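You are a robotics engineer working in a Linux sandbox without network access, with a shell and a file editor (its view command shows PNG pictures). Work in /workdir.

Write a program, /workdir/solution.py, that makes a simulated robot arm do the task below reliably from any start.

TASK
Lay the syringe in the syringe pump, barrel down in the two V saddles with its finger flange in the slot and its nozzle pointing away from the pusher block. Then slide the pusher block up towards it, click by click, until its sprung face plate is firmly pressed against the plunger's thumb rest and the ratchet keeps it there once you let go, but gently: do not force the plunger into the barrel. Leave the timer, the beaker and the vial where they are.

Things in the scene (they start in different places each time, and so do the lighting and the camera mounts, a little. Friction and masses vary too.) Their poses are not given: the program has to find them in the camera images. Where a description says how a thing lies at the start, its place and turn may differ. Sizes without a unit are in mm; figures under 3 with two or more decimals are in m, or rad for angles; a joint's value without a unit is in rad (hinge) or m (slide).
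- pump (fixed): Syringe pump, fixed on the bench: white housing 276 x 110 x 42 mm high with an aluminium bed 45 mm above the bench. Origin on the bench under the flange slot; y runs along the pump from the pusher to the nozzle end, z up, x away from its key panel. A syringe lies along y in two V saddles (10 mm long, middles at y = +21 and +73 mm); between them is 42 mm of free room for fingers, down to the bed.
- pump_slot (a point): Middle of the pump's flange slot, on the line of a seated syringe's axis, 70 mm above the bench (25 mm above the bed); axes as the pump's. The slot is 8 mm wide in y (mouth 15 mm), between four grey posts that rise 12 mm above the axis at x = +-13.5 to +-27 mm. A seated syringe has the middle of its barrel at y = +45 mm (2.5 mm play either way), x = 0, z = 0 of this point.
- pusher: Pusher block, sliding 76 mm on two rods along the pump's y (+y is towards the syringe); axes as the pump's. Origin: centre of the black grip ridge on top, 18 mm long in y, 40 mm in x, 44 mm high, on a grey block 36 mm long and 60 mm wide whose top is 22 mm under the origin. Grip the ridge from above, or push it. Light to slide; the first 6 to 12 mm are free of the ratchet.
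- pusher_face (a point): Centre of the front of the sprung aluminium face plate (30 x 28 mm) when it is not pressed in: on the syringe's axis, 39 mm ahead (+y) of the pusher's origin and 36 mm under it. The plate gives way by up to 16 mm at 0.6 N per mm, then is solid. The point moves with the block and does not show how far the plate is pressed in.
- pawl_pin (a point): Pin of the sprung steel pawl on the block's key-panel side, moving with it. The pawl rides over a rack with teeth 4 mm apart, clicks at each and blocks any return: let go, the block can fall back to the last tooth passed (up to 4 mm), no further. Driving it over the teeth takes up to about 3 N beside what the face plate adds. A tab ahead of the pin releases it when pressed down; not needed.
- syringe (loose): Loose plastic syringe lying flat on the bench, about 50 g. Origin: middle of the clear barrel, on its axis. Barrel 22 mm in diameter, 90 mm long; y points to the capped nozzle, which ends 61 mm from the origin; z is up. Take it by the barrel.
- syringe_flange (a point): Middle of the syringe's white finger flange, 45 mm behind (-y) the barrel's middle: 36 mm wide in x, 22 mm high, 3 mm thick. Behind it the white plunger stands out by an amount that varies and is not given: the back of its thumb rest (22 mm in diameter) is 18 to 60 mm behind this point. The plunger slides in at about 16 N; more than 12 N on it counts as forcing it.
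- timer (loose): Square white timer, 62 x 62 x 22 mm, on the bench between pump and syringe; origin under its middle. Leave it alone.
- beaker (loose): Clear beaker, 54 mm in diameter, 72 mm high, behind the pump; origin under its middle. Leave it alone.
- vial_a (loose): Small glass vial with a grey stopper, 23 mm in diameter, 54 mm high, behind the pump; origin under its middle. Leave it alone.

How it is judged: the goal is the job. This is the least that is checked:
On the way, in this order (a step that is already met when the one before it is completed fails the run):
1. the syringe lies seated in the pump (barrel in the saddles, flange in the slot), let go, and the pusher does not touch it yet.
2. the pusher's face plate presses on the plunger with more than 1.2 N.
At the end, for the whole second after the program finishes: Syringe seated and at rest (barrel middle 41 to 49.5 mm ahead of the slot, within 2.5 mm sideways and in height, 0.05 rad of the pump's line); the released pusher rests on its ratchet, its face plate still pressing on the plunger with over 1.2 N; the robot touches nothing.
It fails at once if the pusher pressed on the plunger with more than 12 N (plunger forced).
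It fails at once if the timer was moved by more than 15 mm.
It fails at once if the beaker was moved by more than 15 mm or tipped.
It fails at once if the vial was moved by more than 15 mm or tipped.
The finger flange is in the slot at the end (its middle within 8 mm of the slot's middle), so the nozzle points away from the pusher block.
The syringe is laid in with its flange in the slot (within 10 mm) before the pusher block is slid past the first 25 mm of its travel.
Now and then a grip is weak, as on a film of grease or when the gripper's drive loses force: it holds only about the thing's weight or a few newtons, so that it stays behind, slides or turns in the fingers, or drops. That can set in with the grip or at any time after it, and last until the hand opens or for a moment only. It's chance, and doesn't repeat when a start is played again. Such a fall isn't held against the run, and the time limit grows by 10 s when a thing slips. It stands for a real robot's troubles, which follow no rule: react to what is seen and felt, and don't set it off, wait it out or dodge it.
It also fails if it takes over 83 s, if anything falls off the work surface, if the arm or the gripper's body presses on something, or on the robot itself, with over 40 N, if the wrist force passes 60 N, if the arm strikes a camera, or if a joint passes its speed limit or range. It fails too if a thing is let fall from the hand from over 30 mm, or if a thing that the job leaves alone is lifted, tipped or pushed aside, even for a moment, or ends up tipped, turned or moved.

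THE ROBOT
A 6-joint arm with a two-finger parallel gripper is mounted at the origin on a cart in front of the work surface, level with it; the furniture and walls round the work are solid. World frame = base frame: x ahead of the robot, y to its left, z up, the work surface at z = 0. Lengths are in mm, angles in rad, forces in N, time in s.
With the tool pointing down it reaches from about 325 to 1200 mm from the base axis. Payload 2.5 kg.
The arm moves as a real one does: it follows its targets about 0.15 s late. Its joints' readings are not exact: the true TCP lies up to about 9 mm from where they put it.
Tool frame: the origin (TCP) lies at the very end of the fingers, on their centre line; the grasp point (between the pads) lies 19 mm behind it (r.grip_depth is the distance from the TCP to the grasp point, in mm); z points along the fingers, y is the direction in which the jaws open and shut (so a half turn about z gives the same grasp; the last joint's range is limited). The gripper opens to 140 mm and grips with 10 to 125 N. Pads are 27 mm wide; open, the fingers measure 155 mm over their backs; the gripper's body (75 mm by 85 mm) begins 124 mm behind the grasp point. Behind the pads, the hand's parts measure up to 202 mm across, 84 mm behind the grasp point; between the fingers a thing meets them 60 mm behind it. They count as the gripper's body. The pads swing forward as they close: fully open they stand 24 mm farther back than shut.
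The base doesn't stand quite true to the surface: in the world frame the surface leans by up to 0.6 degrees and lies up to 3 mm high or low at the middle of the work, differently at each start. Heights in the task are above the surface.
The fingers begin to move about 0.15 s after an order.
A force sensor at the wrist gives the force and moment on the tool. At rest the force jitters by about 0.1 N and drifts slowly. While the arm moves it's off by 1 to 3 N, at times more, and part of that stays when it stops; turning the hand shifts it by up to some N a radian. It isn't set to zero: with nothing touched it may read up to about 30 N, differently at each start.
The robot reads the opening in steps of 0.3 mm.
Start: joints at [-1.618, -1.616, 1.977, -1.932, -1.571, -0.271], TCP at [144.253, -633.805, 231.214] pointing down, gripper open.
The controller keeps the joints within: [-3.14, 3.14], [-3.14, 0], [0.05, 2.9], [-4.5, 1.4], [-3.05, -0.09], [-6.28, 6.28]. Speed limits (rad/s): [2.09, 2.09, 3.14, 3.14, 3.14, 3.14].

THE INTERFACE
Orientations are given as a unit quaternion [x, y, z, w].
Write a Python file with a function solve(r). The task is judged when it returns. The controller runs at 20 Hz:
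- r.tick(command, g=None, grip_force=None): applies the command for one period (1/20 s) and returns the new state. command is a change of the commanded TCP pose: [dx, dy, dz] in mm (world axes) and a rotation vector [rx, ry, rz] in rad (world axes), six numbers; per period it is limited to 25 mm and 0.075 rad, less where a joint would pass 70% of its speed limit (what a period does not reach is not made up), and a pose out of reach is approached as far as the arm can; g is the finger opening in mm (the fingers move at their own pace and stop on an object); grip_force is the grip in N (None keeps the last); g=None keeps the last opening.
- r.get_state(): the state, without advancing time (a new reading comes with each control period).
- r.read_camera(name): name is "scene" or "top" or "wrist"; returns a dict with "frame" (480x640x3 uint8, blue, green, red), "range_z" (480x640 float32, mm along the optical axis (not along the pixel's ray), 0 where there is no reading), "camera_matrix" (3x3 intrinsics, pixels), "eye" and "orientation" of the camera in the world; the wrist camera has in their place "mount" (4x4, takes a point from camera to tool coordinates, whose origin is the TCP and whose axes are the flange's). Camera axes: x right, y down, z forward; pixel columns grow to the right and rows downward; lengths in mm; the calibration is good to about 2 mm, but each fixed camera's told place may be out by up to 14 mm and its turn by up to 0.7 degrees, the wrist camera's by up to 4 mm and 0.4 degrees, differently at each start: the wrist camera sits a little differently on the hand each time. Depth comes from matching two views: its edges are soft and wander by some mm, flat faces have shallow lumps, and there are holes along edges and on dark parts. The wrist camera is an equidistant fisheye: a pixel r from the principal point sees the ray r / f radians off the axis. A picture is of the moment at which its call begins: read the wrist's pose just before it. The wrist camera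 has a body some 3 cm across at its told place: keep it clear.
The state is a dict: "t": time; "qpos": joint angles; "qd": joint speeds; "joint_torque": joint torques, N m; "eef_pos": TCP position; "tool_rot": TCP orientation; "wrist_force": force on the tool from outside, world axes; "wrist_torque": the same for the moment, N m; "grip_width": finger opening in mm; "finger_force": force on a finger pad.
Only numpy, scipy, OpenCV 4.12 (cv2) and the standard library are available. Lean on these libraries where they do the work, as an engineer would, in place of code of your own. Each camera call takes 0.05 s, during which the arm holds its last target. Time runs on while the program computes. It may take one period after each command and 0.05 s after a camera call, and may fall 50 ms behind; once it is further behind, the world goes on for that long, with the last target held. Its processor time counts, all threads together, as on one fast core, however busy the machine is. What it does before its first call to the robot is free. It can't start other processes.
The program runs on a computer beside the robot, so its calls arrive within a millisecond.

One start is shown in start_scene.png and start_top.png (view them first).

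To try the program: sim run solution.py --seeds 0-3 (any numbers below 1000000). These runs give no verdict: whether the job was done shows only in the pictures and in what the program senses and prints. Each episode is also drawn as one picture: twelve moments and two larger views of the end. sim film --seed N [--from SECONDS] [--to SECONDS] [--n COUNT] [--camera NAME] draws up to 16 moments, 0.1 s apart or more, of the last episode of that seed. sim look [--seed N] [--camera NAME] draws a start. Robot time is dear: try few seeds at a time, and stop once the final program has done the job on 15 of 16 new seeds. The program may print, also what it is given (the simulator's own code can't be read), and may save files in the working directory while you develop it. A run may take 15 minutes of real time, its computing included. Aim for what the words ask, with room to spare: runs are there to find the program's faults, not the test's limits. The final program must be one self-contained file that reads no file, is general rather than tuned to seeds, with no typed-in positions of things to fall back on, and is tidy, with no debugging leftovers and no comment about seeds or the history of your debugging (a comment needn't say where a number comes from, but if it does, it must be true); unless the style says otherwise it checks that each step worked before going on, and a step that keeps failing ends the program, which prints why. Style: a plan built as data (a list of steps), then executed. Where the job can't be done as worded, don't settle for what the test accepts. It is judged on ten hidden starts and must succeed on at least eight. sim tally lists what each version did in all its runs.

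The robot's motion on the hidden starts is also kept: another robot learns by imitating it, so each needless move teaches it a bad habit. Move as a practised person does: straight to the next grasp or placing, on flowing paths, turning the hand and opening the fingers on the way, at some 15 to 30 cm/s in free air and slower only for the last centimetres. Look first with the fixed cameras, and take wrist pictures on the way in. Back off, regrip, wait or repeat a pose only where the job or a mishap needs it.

View /workdir/start_scene.png

View /workdir/start_top.png

```bash
cd /workdir; ls -la; sim --help; sim run --help; sim look --help; sim film --help; nproc; python3 -c "import cv2,scipy;print(cv2.__version__,scipy.__version__)"; python3 -c "import matplotlib"
```

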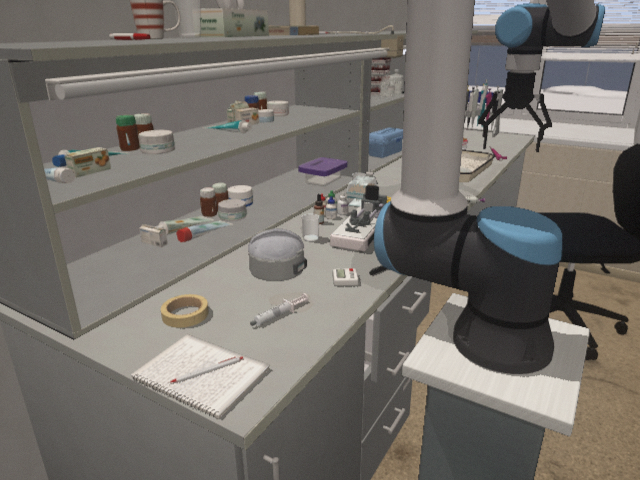

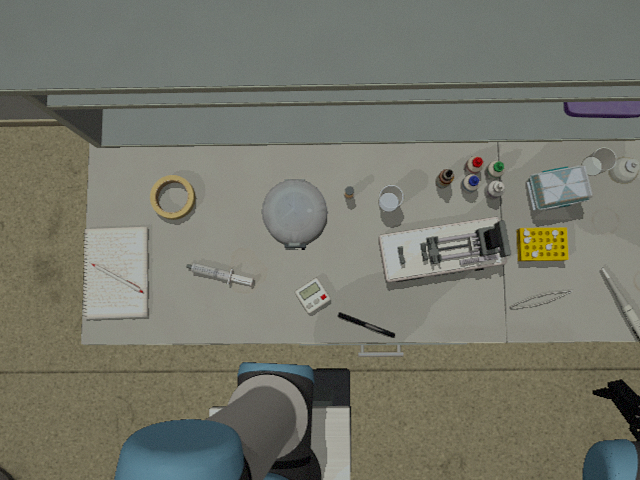

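```text
total 964
drwxr-xr-x  3 agent agent   4096 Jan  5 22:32 .
drwxr-xr-x 23 root  root    4096 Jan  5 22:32 ..
drwxr-xr-x  2 agent agent   4096 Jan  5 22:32 pics
-rw-r--r--  1 agent agent 488644 Jan  1  1970 start_scene.png
-rw-r--r--  1 agent agent 482685 Jan  1  1970 start_top.png
usage: sim [-h] {run,look,film,tally} ...

positional arguments:
  {run,look,film,tally}

options:
  -h, --help            show this help message and exit
usage: sim run [-h] [--seeds SEEDS] [--film] program

positional arguments:
  program

options:
  -h, --help     show this help message and exit
  --seeds SEEDS
  --film
usage: sim look [-h] [--seed SEED] [--camera CAMERA]

options:
  -h, --help       show this help message and exit
  --seed SEED
  --camera CAMERA
usage: sim film [-h] [--seed SEED] [--from START] [--to STOP] [--n N]
                [--camera CAMERA]

options:
  -h, --help       show this help message and exit
  --seed SEED
  --from START
  --to STOP
  --n N
  --camera CAMERA
4
4.12.0 1.16.1
Traceback (most recent call last):
  File "<string>", line 1, in <module>
    import matplotlib
ModuleNotFoundError: No module named 'matplotlib'
```

```bash
cd /workdir; for s in 1 2 3 4; do sim look --seed $s --camera top; done; sim look --seed 1 --camera wrist; ls pics
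mkdir -p data; cat > grab.py <<'E'
import numpy as np, pickle, time, glob
def solve(r):
    d={'s':r.get_state()}
    for c in ('top','scene','wrist'): d[c]=r.read_camera(c)
    d['top2']=r.read_camera('top')
    n=len(glob.glob('/workdir/data/g*.pkl'))
    pickle.dump(d,open('/workdir/data/g%d.pkl'%int(d['top']['frame'].sum()%100000),'wb'))
    print(int(d['top']['frame'].sum()%100000), d['s'], r.grip_depth)
    for c in ('top','scene','wrist'): print(c,{k:v for k,v in d[c].items() if k not in('frame','range_z')})
E
sim run grab.py --seeds 0-3; ls data; sim tally
```

```text
picture: /workdir/pics/look_1.png
picture: /workdir/pics/look_2.png
picture: /workdir/pics/look_3.png
picture: /workdir/pics/look_4.png
picture: /workdir/pics/look_5.png
look_1.png
look_2.png
look_3.png
look_4.png
look_5.png
seed 0: ran (1.5 s)
  peaks (forces smoothed over 0.04 s; joint_speed as a share of its limit): {'wrist_N': 0.03, 'joint_speed': 0.0}
  printed:
    72711 {'t': 0.0, 'qpos': array([-1.61801909, -1.61631038,  1.97743631, -1.93189288, -1.57079959,
           -0.2710496 ]), 'qd': array([ 0.00063858, -0.0007926 , -0.00155687, -0.00042854, -0.00159896,
            0.00029139]), 'joint_torque': array([-1.48846243e-01, -3.97171674e+01, -4.46170021e+01, -4.26291647e+00,
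            1.68328036e-03,  5.83550815e-03]), 'eef_pos': array([ 144.24168436, -633.78469575,  231.19551266]), 'tool_rot': array([ 7.81652933e-01, -6.23713629e-01, -9.92661056e-06, -1.09405889e-05]), 'wrist_force': array([  4.88359029,   9.20114726, -15.40011264]), 'wrist_torque': array([ 0.31667988, -0.0182266 ,  0.09081006]), 'finger_force': 0.0, 'grip_width': 140.03199999999998} 18.8
    top {'camera_matrix': array([[598.99261236,   0.        , 319.86185462],
           [  0.        , 598.99261236, 236.64512671],
           [  0.        ,   0.        ,   1.        ]]), 'eye': array([ 391.57095457, -103.29508058, 1401.56914629]), 'orientation': array([-0.70486149,  0.70717092, -0.03774632,  0.04067896])}
    scene {'camera_matrix': array([[487.37531615,   0.        , 316.69410363],
           [  0.        , 487.37531615, 231.89901708],
           [  0.        ,   0.        ,   1.        ]]), 'eye': array([-101.20995994,  859.01249373,  586.4888931 ]), 'orientation': array([-0.21192714,  0.80891218, -0.52638766,  0.15383109])}
    wrist {'camera_matrix': array([[373.00514368,   0.        , 320.81364199],
           [  0.        , 373.00514368, 232.24993638],
           [  0.        ,   0.        ,   1.        ]]), 'mount': array([[-7.31344336e-04, -9.70211452e-01, -2.42258547e-01,
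             8.14835612e+01],
           [ 9.99999165e-01, -9.67731182e-04,  8.56771218e-04,
            -1.47297333e+01],
           [-1.06569040e-03, -2.42257718e-01,  9.70211349e-01,
            -2.23505565e+02],
           [ 0.00000000e+00,  0.00000000e+00,  0.00000000e+00,
             1.00000000e+00]])}
seed 1: ran (1.5 s)
  peaks (forces smoothed over 0.04 s; joint_speed as a share of its limit): {'wrist_N': 0.03, 'joint_speed': 0.0}
  printed:
    22072 {'t': 0.0, 'qpos': array([-1.61799605, -1.61628927,  1.97740431, -1.93191586, -1.5707931 ,
           -0.27098836]), 'qd': array([-0.00011755,  0.00050118, -0.00215308,  0.00025736,  0.00191594,
            0.00159118]), 'joint_torque': array([ 3.88342894e-01, -4.02532814e+01, -4.44910133e+01, -4.24503181e+00,
            3.63311334e-02,  1.37300388e-02]), 'eef_pos': array([ 144.25733074, -633.80878195,  231.20598107]), 'tool_rot': array([ 7.81641021e-01, -6.23728559e-01,  2.62553989e-06,  8.77752691e-07]), 'wrist_force': array([ 1.31906102, -8.90370542, -3.97468835]), 'wrist_torque': array([ 0.03068085, -0.00360281,  0.03683055]), 'finger_force': 0.0, 'grip_width': 140.03199999999998} 18.8
    top {'camera_matrix': array([[598.99261236,   0.        , 319.86185462],
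           [  0.        , 598.99261236, 236.64512671],
           [  0.        ,   0.        ,   1.        ]]), 'eye': array([ 392.70552071, -102.40477371, 1388.95290153]), 'orientation': array([-0.69983106,  0.71321624, -0.02831657,  0.02751823])}
    scene {'camera_matrix': array([[487.37531615,   0.        , 316.69410363],
           [  0.        , 487.37531615, 231.89901708],
           [  0.        ,   0.        ,   1.        ]]), 'eye': array([-76.91608576, 883.29778221, 577.60109699]), 'orientation': array([-0.23484845,  0.8024968 , -0.52642835,  0.15400743])}
    wrist {'camera_matrix': array([[373.00514368,   0.        , 320.81364199],
           [  0.        , 373.00514368, 232.24993638],
           [  0.        ,   0.        ,   1.        ]]), 'mount': array([[-7.31344336e-04, -9.70211452e-01, -2.42258547e-01,
             8.14836909e+01],
           [ 9.99999165e-01, -9.67731182e-04,  8.56771218e-04,
            -1.47311758e+01],
           [-1.06569040e-03, -2.42257718e-01,  9.70211349e-01,
            -2.23508986e+02],
           [ 0.00000000e+00,  0.00000000e+00,  0.00000000e+00,
             1.00000000e+00]])}
seed 2: ran (1.5 s)
  peaks (forces smoothed over 0.04 s; joint_speed as a share of its limit): {'wrist_N': 0.04, 'joint_speed': 0.0}
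  printed:
    47731 {'t': 0.0, 'qpos': array([-1.61796483, -1.61628848,  1.97741906, -1.93189497, -1.57081814,
           -0.27097002]), 'qd': array([-0.00040799, -0.00071085,  0.00071095,  0.00079251,  0.00049565,
           -0.00143966]), 'joint_torque': array([-2.73342145e-01, -3.96325615e+01, -4.46432547e+01, -4.26647490e+00,
           -1.40699554e-03, -1.05638244e-02]), 'eef_pos': array([ 144.26884489, -633.78808603,  231.19332853]), 'tool_rot': array([ 7.81645038e-01, -6.23723523e-01, -1.81979396e-05, -6.54174934e-06]), 'wrist_force': array([ -0.3667884 ,  -3.28435225, -13.25108471]), 'wrist_torque': array([ 0.05182214, -0.20292877,  0.0506154 ]), 'finger_force': 0.0, 'grip_width': 140.03199999999998} 18.8
    top {'camera_matrix': array([[598.99261236,   0.        , 319.86185462],
           [  0.        , 598.99261236, 236.64512671],
           [  0.        ,   0.        ,   1.        ]]), 'eye': array([ 371.98796614, -124.40451156, 1424.86372397]), 'orientation': array([-0.69478668,  0.71695084, -0.03530241,  0.0447962 ])}
    scene {'camera_matrix': array([[487.37531615,   0.        , 316.69410363],
           [  0.        , 487.37531615, 231.89901708],
           [  0.        ,   0.        ,   1.        ]]), 'eye': array([-109.56461441,  864.37378534,  584.0327522 ]), 'orientation': array([-0.22985937,  0.80610484, -0.52344714,  0.15284874])}
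    wrist {'camera_matrix': array([[373.00514368,   0.        , 320.81364199],
           [  0.        , 373.00514368, 232.24993638],
           [  0.        ,   0.        ,   1.        ]]), 'mount': array([[-7.31344336e-04, -9.70211452e-01, -2.42258547e-01,
             8.14789010e+01],
           [ 9.99999165e-01, -9.67731182e-04,  8.56771218e-04,
            -1.47334161e+01],
           [-1.06569040e-03, -2.42257718e-01,  9.70211349e-01,
            -2.23512609e+02],
           [ 0.00000000e+00,  0.00000000e+00,  0.00000000e+00,
             1.00000000e+00]])}
seed 3: ran (1.5 s)
  peaks (forces smoothed over 0.04 s; joint_speed as a share of its limit): {'wrist_N': 0.04, 'joint_speed': 0.0}
  printed:
    85657 {'t': 0.0, 'qpos': array([-1.61798719, -1.61629264,  1.97739596, -1.93189756, -1.57076206,
           -0.27100047]), 'qd': array([-0.0009288 ,  0.00084531,  0.00029689,  0.00080573, -0.00056214,
           -0.00093151]), 'joint_torque': array([-4.98055329e-01, -3.99434590e+01, -4.45799179e+01, -4.24126652e+00,
           -1.40443609e-02, -2.10567116e-03]), 'eef_pos': array([ 144.27421597, -633.80596399,  231.21135667]), 'tool_rot': array([ 7.81647558e-01, -6.23720366e-01,  1.32703957e-05, -1.08862019e-05]), 'wrist_force': array([4.38311937, 0.07830455, 0.59669787]), 'wrist_torque': array([-0.01334148, -0.05499568,  0.0428216 ]), 'finger_force': 0.0, 'grip_width': 140.03199999999998} 18.8
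    top {'camera_matrix': array([[598.99261236,   0.        , 319.86185462],
           [  0.        , 598.99261236, 236.64512671],
           [  0.        ,   0.        ,   1.        ]]), 'eye': array([ 374.7469664 , -118.52338051, 1415.21863404]), 'orientation': array([-0.70179663,  0.710459  , -0.03635353,  0.03752225])}
    scene {'camera_matrix': array([[487.37531615,   0.        , 316.69410363],
           [  0.        , 487.37531615, 231.89901708],
           [  0.        ,   0.        ,   1.        ]]), 'eye': array([-102.14532585,  880.21923515,  578.10404643]), 'orientation': array([-0.23774388,  0.7968155 , -0.53419007,  0.15232822])}
    wrist {'camera_matrix': array([[373.00514368,   0.        , 320.81364199],
           [  0.        , 373.00514368, 232.24993638],
           [  0.        ,   0.        ,   1.        ]]), 'mount': array([[-7.31344336e-04, -9.70211452e-01, -2.42258547e-01,
             8.14823042e+01],
           [ 9.99999165e-01, -9.67731182e-04,  8.56771218e-04,
            -1.47308344e+01],
           [-1.06569040e-03, -2.42257718e-01,  9.70211349e-01,
            -2.23507694e+02],
           [ 0.00000000e+00,  0.00000000e+00,  0.00000000e+00,
             1.00000000e+00]])}
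4 run
g22072.pkl
g47731.pkl
g72711.pkl
g85657.pkl
version 1, grab.py: 4 runs, on seeds 0-3; peak wrist force 0 N, highest fall 0 mm, largest shift of a thing to be left alone 0 mm
The program as it stands hasn't run.
```

```bash
cd /workdir; for s in 5 6 7 8 9; do sim look --seed $s --camera top; done; python3 -c "
import cv2,numpy as np
I=[cv2.imread('pics/look_%d.png'%i) for i in (1,2,3,4,6,7,8,9,5)]
print(I[0].shape)
cv2.imwrite('m.png',np.vstack([np.hstack(I[i:i+3]) for i in (0,3,6)]))"
```

View /workdir/m.png

```text
picture: /workdir/pics/look_6.png
picture: /workdir/pics/look_7.png
picture: /workdir/pics/look_8.png
picture: /workdir/pics/look_9.png
picture: /workdir/pics/look_10.png
(480, 640, 3)
```

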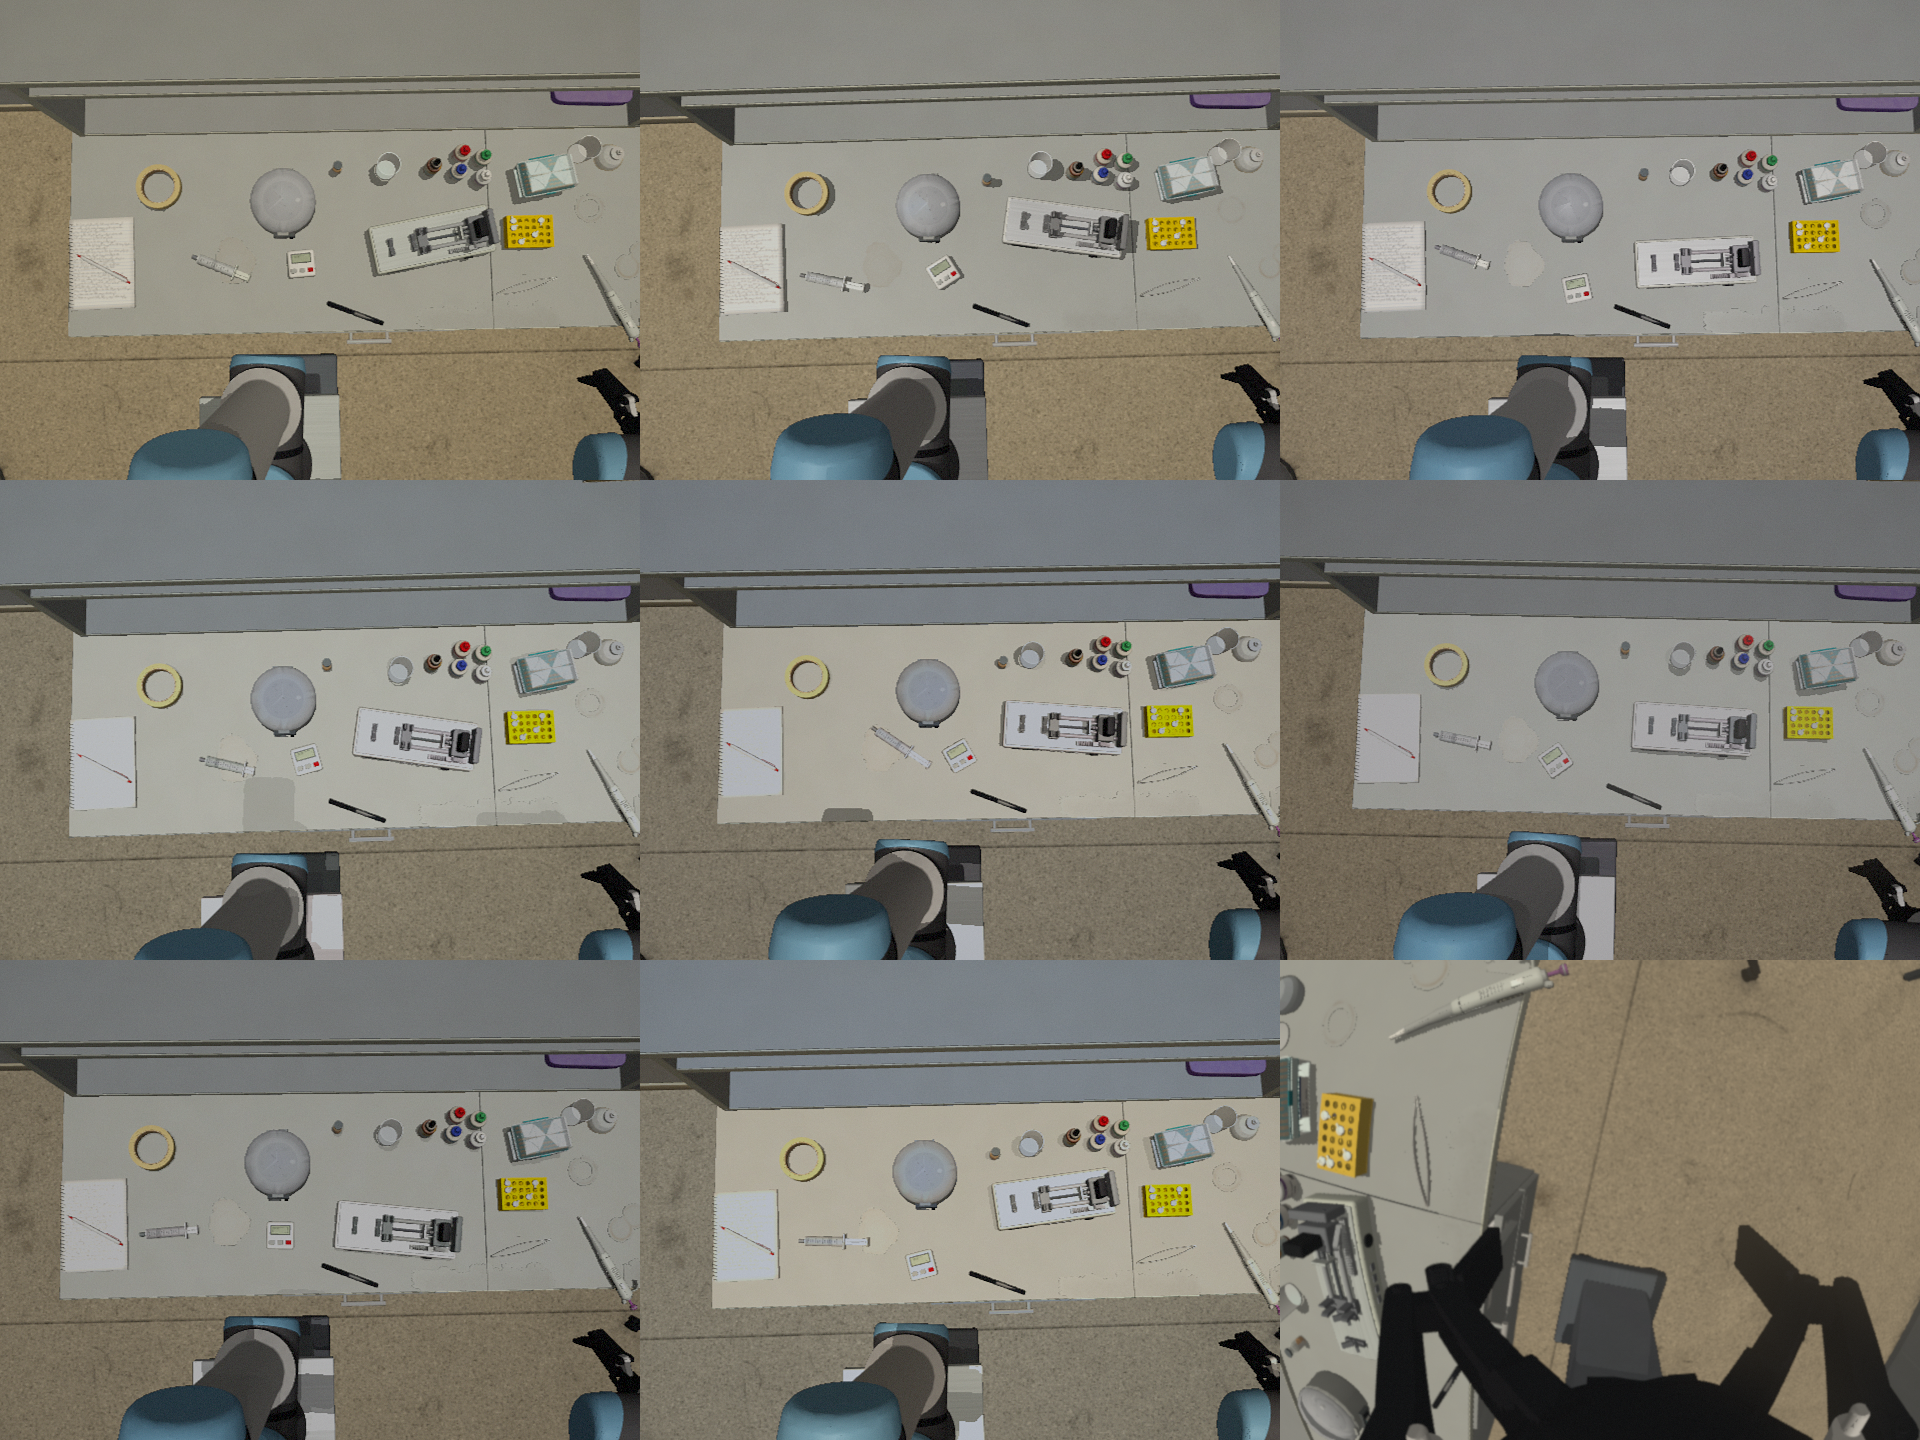

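```bash
cd /workdir; cat > util.py <<'E'
import numpy as np, cv2, pickle
from scipy.spatial.transform import Rotation as Rot
def cloud(c):
    K=c['camera_matrix'];z=c['range_z'];v,u=np.mgrid[:480,:640]
    P=np.dstack([(u-K[0,2])/K[0,0]*z,(v-K[1,2])/K[1,1]*z,z])
    return P@Rot.from_quat(c['orientation']).as_matrix().T+c['eye']
def jet(z,lo,hi,ok=None):
    im=cv2.applyColorMap(np.clip((np.nan_to_num(z)-lo)/(hi-lo)*255,0,255).astype(np.uint8),cv2.COLORMAP_TURBO)
    if ok is not None: im[~ok]=0
    return im
E
python3 -c "
from util import *
rows=[]
for n in (72711,22072,47731):
    d=pickle.load(open('data/g%d.pkl'%n,'rb'));c=d['top'];P=cloud(c)
    im=jet(P[...,2],-10,110,c['range_z']>0)
    rows.append(cv2.resize(np.hstack([im[150:340,140:540],c['frame'][150:340,140:540]]),None,fx=2.5,fy=2.5,interpolation=cv2.INTER_NEAREST))
    for p in [(275,220),(250,440),(340,300),(145,300),(120,300),(100,300),(88,300),(60,300),(212,295),(200,390),(180,470),(240,540)]: print(p,P[p].round())
cv2.imwrite('m.png',np.vstack(rows))
P=cloud(d['scene']);ok=d['scene']['range_z']>0
Q=P[ok];Q=Q[(abs(Q[:,1])<400)&(Q[:,0]>250)&(Q[:,0]<1100)&(Q[:,2]>-50)&(Q[:,2]<950)]
im=np.zeros((1000,1100),np.uint8);im[(949-Q[:,2]).astype(int),Q[:,0].astype(int)]=255;cv2.imwrite('m2.png',im)
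"
```

View /workdir/m.png

View /workdir/m2.png

```text
(275, 220) [458. 136.   3.]
(250, 440) [ 392. -103. 1402.]
(340, 300) [308. -51.   9.]
(145, 300) [766. -51.  11.]
(120, 300) [825. -51.  19.]
(100, 300) [776. -62. 299.]
(88, 300) [697. -72. 576.]
(60, 300) [738. -72. 578.]
(212, 295) [589. -44. 113.]
(200, 390) [ 634. -264.    5.]
(180, 470) [ 669. -439.   63.]
(240, 540) [ 535. -604.   31.]
(275, 220) [418. 129.  -7.]
(250, 440) [ 464. -377.   34.]
(340, 300) [ 195.  -28. -774.]
(145, 300) [722. -62. -10.]
(120, 300) [778. -64.   8.]
(100, 300) [827. -64.   5.]
(88, 300) [763. -72. 282.]
(60, 300) [710. -81. 562.]
(212, 295) [550. -52.  93.]
(200, 390) [ 587. -272.  -13.]
(180, 470) [ 630. -461.   -6.]
(240, 540) [ 485. -615.    5.]
(275, 220) [450. 131.  10.]
(250, 440) [ 489. -384.   47.]
(340, 300) [ 249.  -16. -765.]
(145, 300) [759. -67.   8.]
(120, 300) [815. -69.  28.]
(100, 300) [ 372. -124. 1425.]
(88, 300) [ 372. -124. 1425.]
(60, 300) [731. -93. 578.]
(212, 295) [579. -55. 108.]
(200, 390) [ 610. -274.   47.]
(180, 470) [ 659. -473.    4.]
(240, 540) [ 506. -619.   35.]
```

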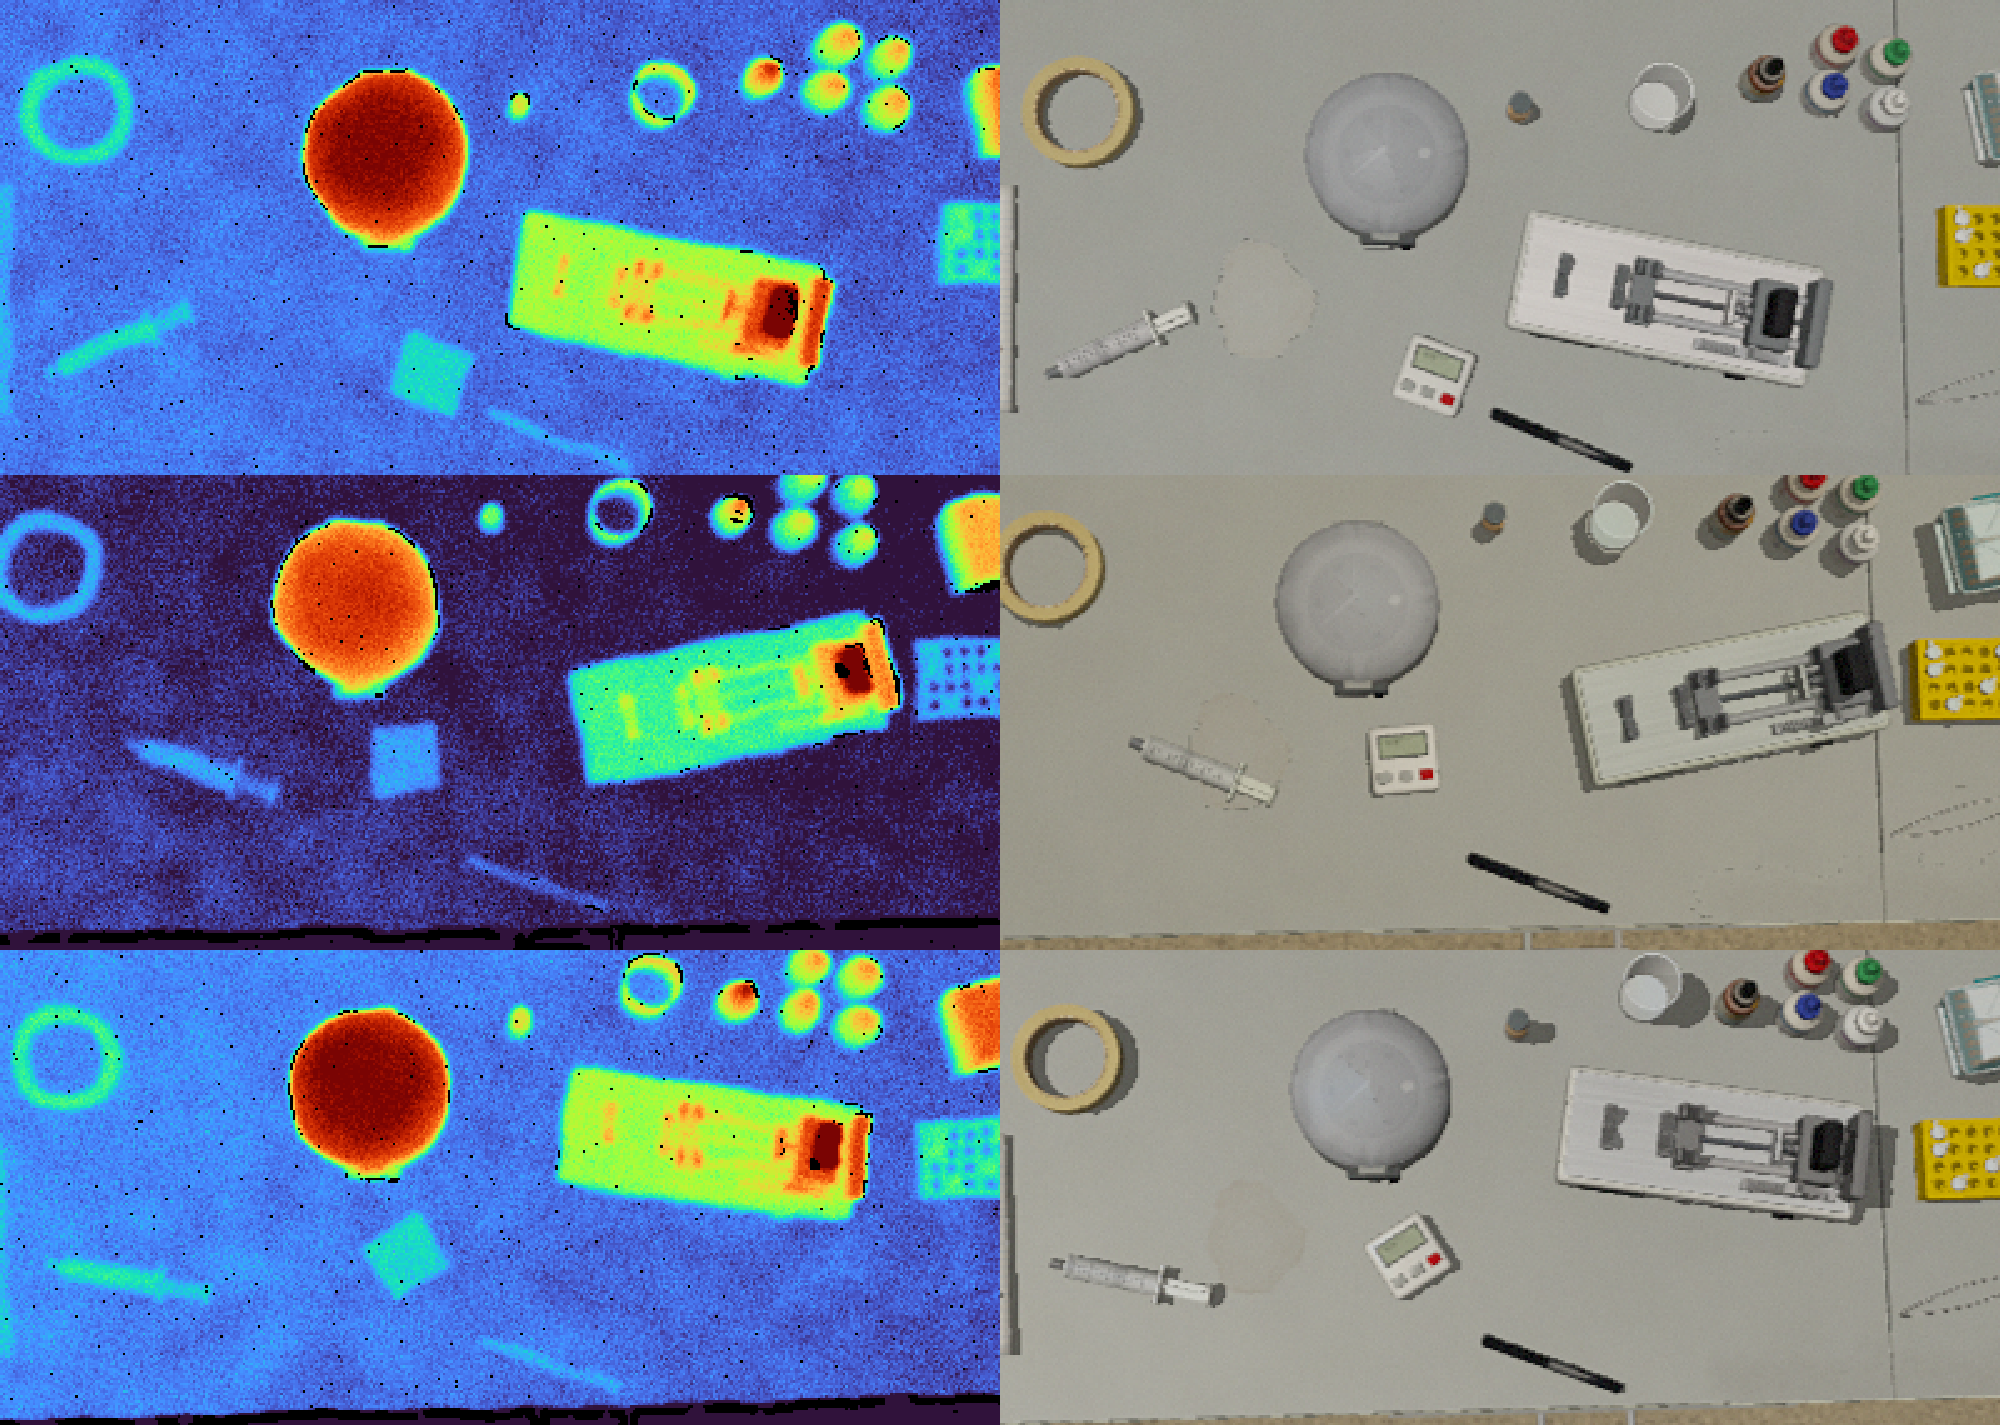

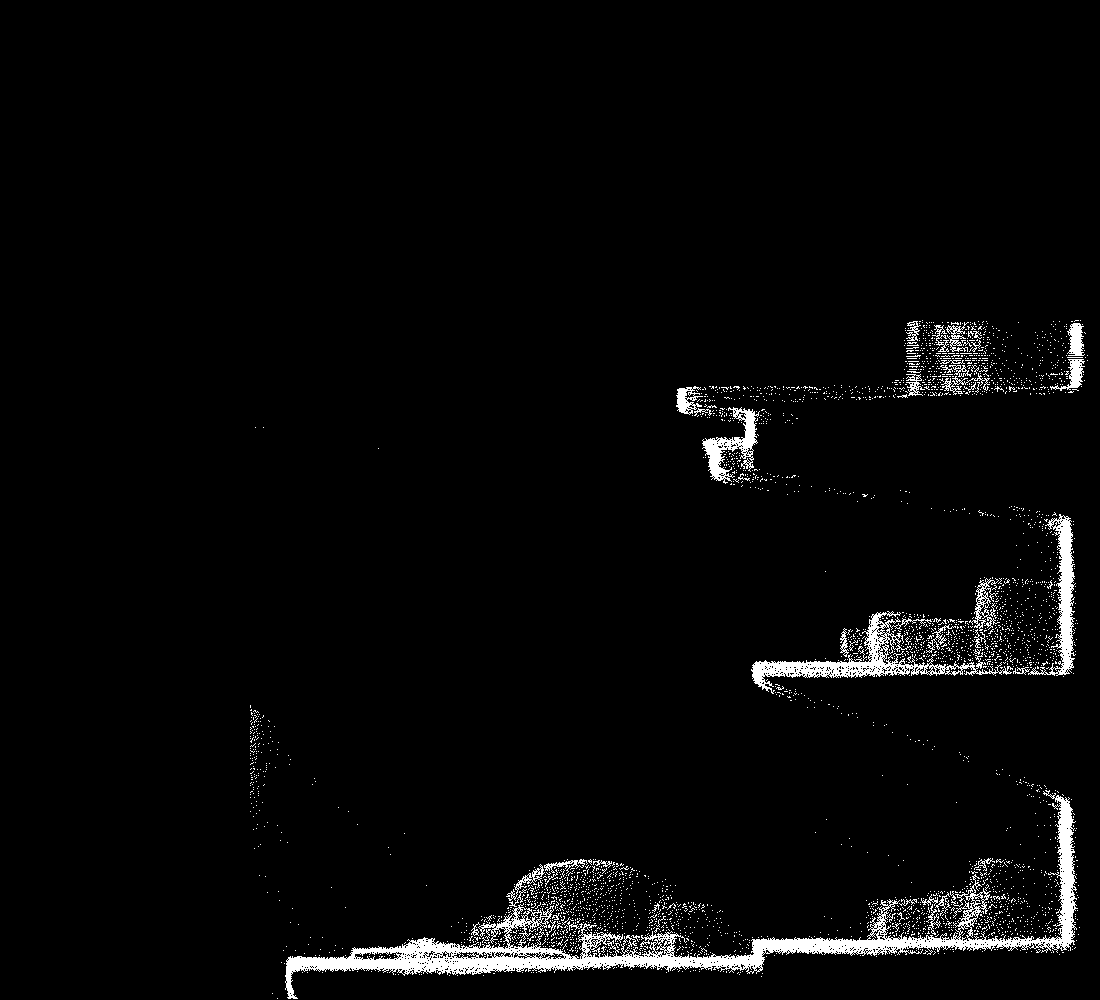

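```bash
cd /workdir; cat > coarse.py <<'E'
import numpy as np, cv2
from scipy.spatial.transform import Rotation as Rot
def coarse(c,verbose=False):
    K=c['camera_matrix'];z=c['range_z'];v,u=np.mgrid[:480,:640]
    z=cv2.medianBlur(z,3)
    P=np.dstack([(u-K[0,2])/K[0,0]*z,(v-K[1,2])/K[1,1]*z,z])@Rot.from_quat(c['orientation']).as_matrix().T+c['eye']
    Q=P[::4,::4].reshape(-1,3);Q=Q[abs(Q[:,2])<35]
    A=np.c_[Q[:,:2],np.ones(len(Q))];co=np.array([0,0,np.median(Q[:,2])])
    for t in (15,8,5,4):
        k=abs(A@co-Q[:,2])<t;co=np.linalg.lstsq(A[k],Q[k,2],rcond=None)[0]
    H=P[...,2]-P[...,:2]@co[:2]-co[2]
    out={}
    for name,lo,hi in(('syr',9,200),('pump',36,200)):
        n,L,st,_=cv2.connectedComponentsWithStats(((H>lo)&(H<hi)).astype(np.uint8))
        for i in range(1,n):
            if st[i,4]<150: continue
            p=P[L==i][:,:2];h=H[L==i];m=p.mean(0);ax=np.linalg.svd(p-m,full_matrices=False)[2]
            q=(p-m)@ax.T;l,w=np.ptp(q,axis=0)
            if verbose: print(name,m.round(),round(l),round(w),np.percentile(h,[50,95]).round())
            a=ax[0]*np.sign(ax[0,1])
            if name=='syr' and 105<l<185 and 18<w<48 and 15<np.percentile(h,95)<30 and m[1]>0: out[name]=(m+a*(((p-m)@a).max()-59),a)
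            if name=='pump' and 250<l<310 and 95<w<135: out[name]=(m+a*(((p-m)@a).max()-118),a)
    return out
E
cat coarse.py > ex1.py; cat >> ex1.py <<'E'
import pickle
def solve(r):
    s=r.get_state();top=r.read_camera('top');o=coarse(top);print(o)
    cur=[s['eef_pos'].copy(),Rot.from_quat(s['tool_rot'])];shots=[];log=[]
    def shot(tag):
        s=r.get_state();shots.append((tag,s,r.read_camera('wrist')))
    def move(p,a,g,v=250,mid=None):
        R=Rot.from_matrix(np.array([[-a[0],-a[1],0],[-a[1],a[0],0],[0,0,-1]]).T)
        p0,R0=cur;d=np.array(p)-p0;w=(R*R0.inv()).as_rotvec();n=int(max(10,np.linalg.norm(d)/v*30));l=0
        for i in range(1,n+1):
            u=i/n;u=u*u*(3-2*u);st=r.tick(np.r_[d,w]*(u-l),g=g);l=u;log.append((p0+d*u,st))
            if mid and i==n*3//4: shot(mid)
        cur[:]=np.array(p),R
        for i in range(8): log.append((cur[0],r.tick(np.zeros(6))))
    c,a=o['pump']
    move([*(c-a*130),170],a,20);shot('push170')
    move([*(c+a*47),170],a,22);shot('pump170')
    move([*(c+a*47),110],a,22);shot('pump110')
    move([*(c+a*47),170],a,60)
    c,a=o['syr']
    move([*c,150],a,60,mid='mov');shot('syr150')
    move([*c,60],a,60,mid='mov2');shot('syr60')
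    pickle.dump(dict(top=top,shots=shots,log=log,o=o),open('/workdir/data/e%d.pkl'%int(top['frame'].sum()%100000),'wb'))
E
python3 -c "
from coarse import *;import pickle,glob
for i,f in enumerate(glob.glob('data/g*')): print(coarse(pickle.load(open(f,'rb'))['top'],i<2))"; sim run ex1.py --seeds 0-2; ls data
```

```text
syr [ 799. -208.] 1403 87 [18. 92.]
syr [ 657. -691.] 279 113 [65. 85.]
syr [ 670. -485.] 115 107 [43. 68.]
syr [ 673. -312.] 75 68 [31. 55.]
syr [ 664. -391.] 40 36 [51. 90.]
syr [635. 241.] 107 102 [21. 26.]
syr [584. -51.] 175 159 [ 92. 103.]
syr [ 516. -616.] 120 81 [25. 33.]
syr [457. 373.] 210 167 [11. 14.]
syr [ 458. -335.] 299 122 [46. 88.]
syr [480. 207.] 137 29 [17. 21.]
syr [ 349. -807.] 206 33 [18. 22.]
syr [404. -60.] 77 73 [20. 24.]
syr [ 20. -96.] 121 23 [ 47. 176.]
pump [ 806. -754.] 218 66 [ 91. 109.]
pump [783. 414.] 81 128 [107. 190.]
pump [ 653. -681.] 260 104 [77. 85.]
pump [ 698. -461.] 35 36 [50. 66.]
pump [ 688. -509.] 37 36 [52. 70.]
pump [ 664. -391.] 32 29 [62. 93.]
pump [ 655. -451.] 41 32 [52. 71.]
pump [584. -51.] 163 151 [ 94. 103.]
pump [ 640. -508.] 39 32 [51. 69.]
pump [ 459. -336.] 284 110 [47. 89.]
pump [ 21. -93.] 113 17 [ 59. 188.]
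{'syr': (array([483.88976922, 218.12212169]), array([0.31674951, 0.94850922])), 'pump': (array([ 458.40525462, -315.5293755 ]), array([-0.01739947,  0.99984862]))}
syr [ 790. -179.] 1379 87 [18. 92.]
syr [ 648. -662.] 274 112 [64. 86.]
syr [ 661. -453.] 115 107 [41. 67.]
syr [ 667. -264.] 73 60 [33. 58.]
syr [ 655. -363.] 40 41 [54. 90.]
syr [626. 270.] 109 107 [21. 25.]
syr [576. -23.] 178 159 [ 93. 104.]
syr [ 490. -359.] 308 121 [46. 89.]
syr [ 506. -588.] 119 80 [26. 34.]
syr [410. 397.] 165 142 [10. 14.]
syr [441. -61.] 86 77 [20. 23.]
syr [436. 124.] 145 33 [17. 23.]
syr [ 334. -782.] 209 33 [18. 24.]
syr [ 16. -64.] 135 21 [ 46. 196.]
pump [ 794. -745.] 233 67 [ 90. 104.]
pump [777. 442.] 75 67 [107. 187.]
pump [ 644. -654.] 256 104 [77. 86.]
pump [ 689. -432.] 43 32 [52. 68.]
pump [ 677. -480.] 34 33 [50. 65.]
pump [ 655. -363.] 34 31 [61. 91.]
pump [ 646. -421.] 41 35 [51. 69.]
pump [576. -23.] 165 151 [ 94. 104.]
pump [ 629. -478.] 38 32 [50. 68.]
pump [ 490. -360.] 293 108 [47. 90.]
pump [ 22. -61.] 125 13 [ 68. 198.]
{'syr': (array([441.36551932, 137.0395836 ]), array([0.34330244, 0.93922491])), 'pump': (array([ 486.50994161, -338.65128701]), array([-0.17824293,  0.98398651]))}
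{'syr': (array([427.79084108, 218.37160974]), array([-0.39894733,  0.91697384])), 'pump': (array([ 472.54555506, -272.96851823]), array([0.20766757, 0.97819946]))}
{'syr': (array([440.68765737, 215.14338054]), array([0.20675768, 0.97839218])), 'pump': (array([ 545.76816424, -330.11104712]), array([0.19153726, 0.98148534]))}
seed 0: ran (11.6 s)
  peaks (forces smoothed over 0.04 s; joint_speed as a share of its limit): {'wrist_N': 1.97, 'joint_speed': 0.26}
  printed:
    {'syr': (array([427.79084108, 218.37160974]), array([-0.39894733,  0.91697384])), 'pump': (array([ 472.54555506, -272.96851823]), array([0.20766757, 0.97819946]))}
seed 1: ran (11.6 s)
  peaks (forces smoothed over 0.04 s; joint_speed as a share of its limit): {'wrist_N': 1.97, 'joint_speed': 0.25}
  printed:
    {'syr': (array([441.36551932, 137.0395836 ]), array([0.34330244, 0.93922491])), 'pump': (array([ 486.50994161, -338.65128701]), array([-0.17824293,  0.98398651]))}
seed 2: ran (12.2 s)
  peaks (forces smoothed over 0.04 s; joint_speed as a share of its limit): {'wrist_N': 1.97, 'joint_speed': 0.22}
  printed:
    {'syr': (array([440.68765737, 215.14338054]), array([0.20675768, 0.97839218])), 'pump': (array([ 545.76816424, -330.11104712]), array([0.19153726, 0.98148534]))}
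seed 0 drawn, picture: /workdir/pics/film_7_0.png
seed 1 drawn, picture: /workdir/pics/film_7_1.png
seed 2 drawn, picture: /workdir/pics/film_7_2.png
3 run
e22072.pkl
e47731.pkl
e72711.pkl
g22072.pkl
g47731.pkl
g72711.pkl
g85657.pkl
```

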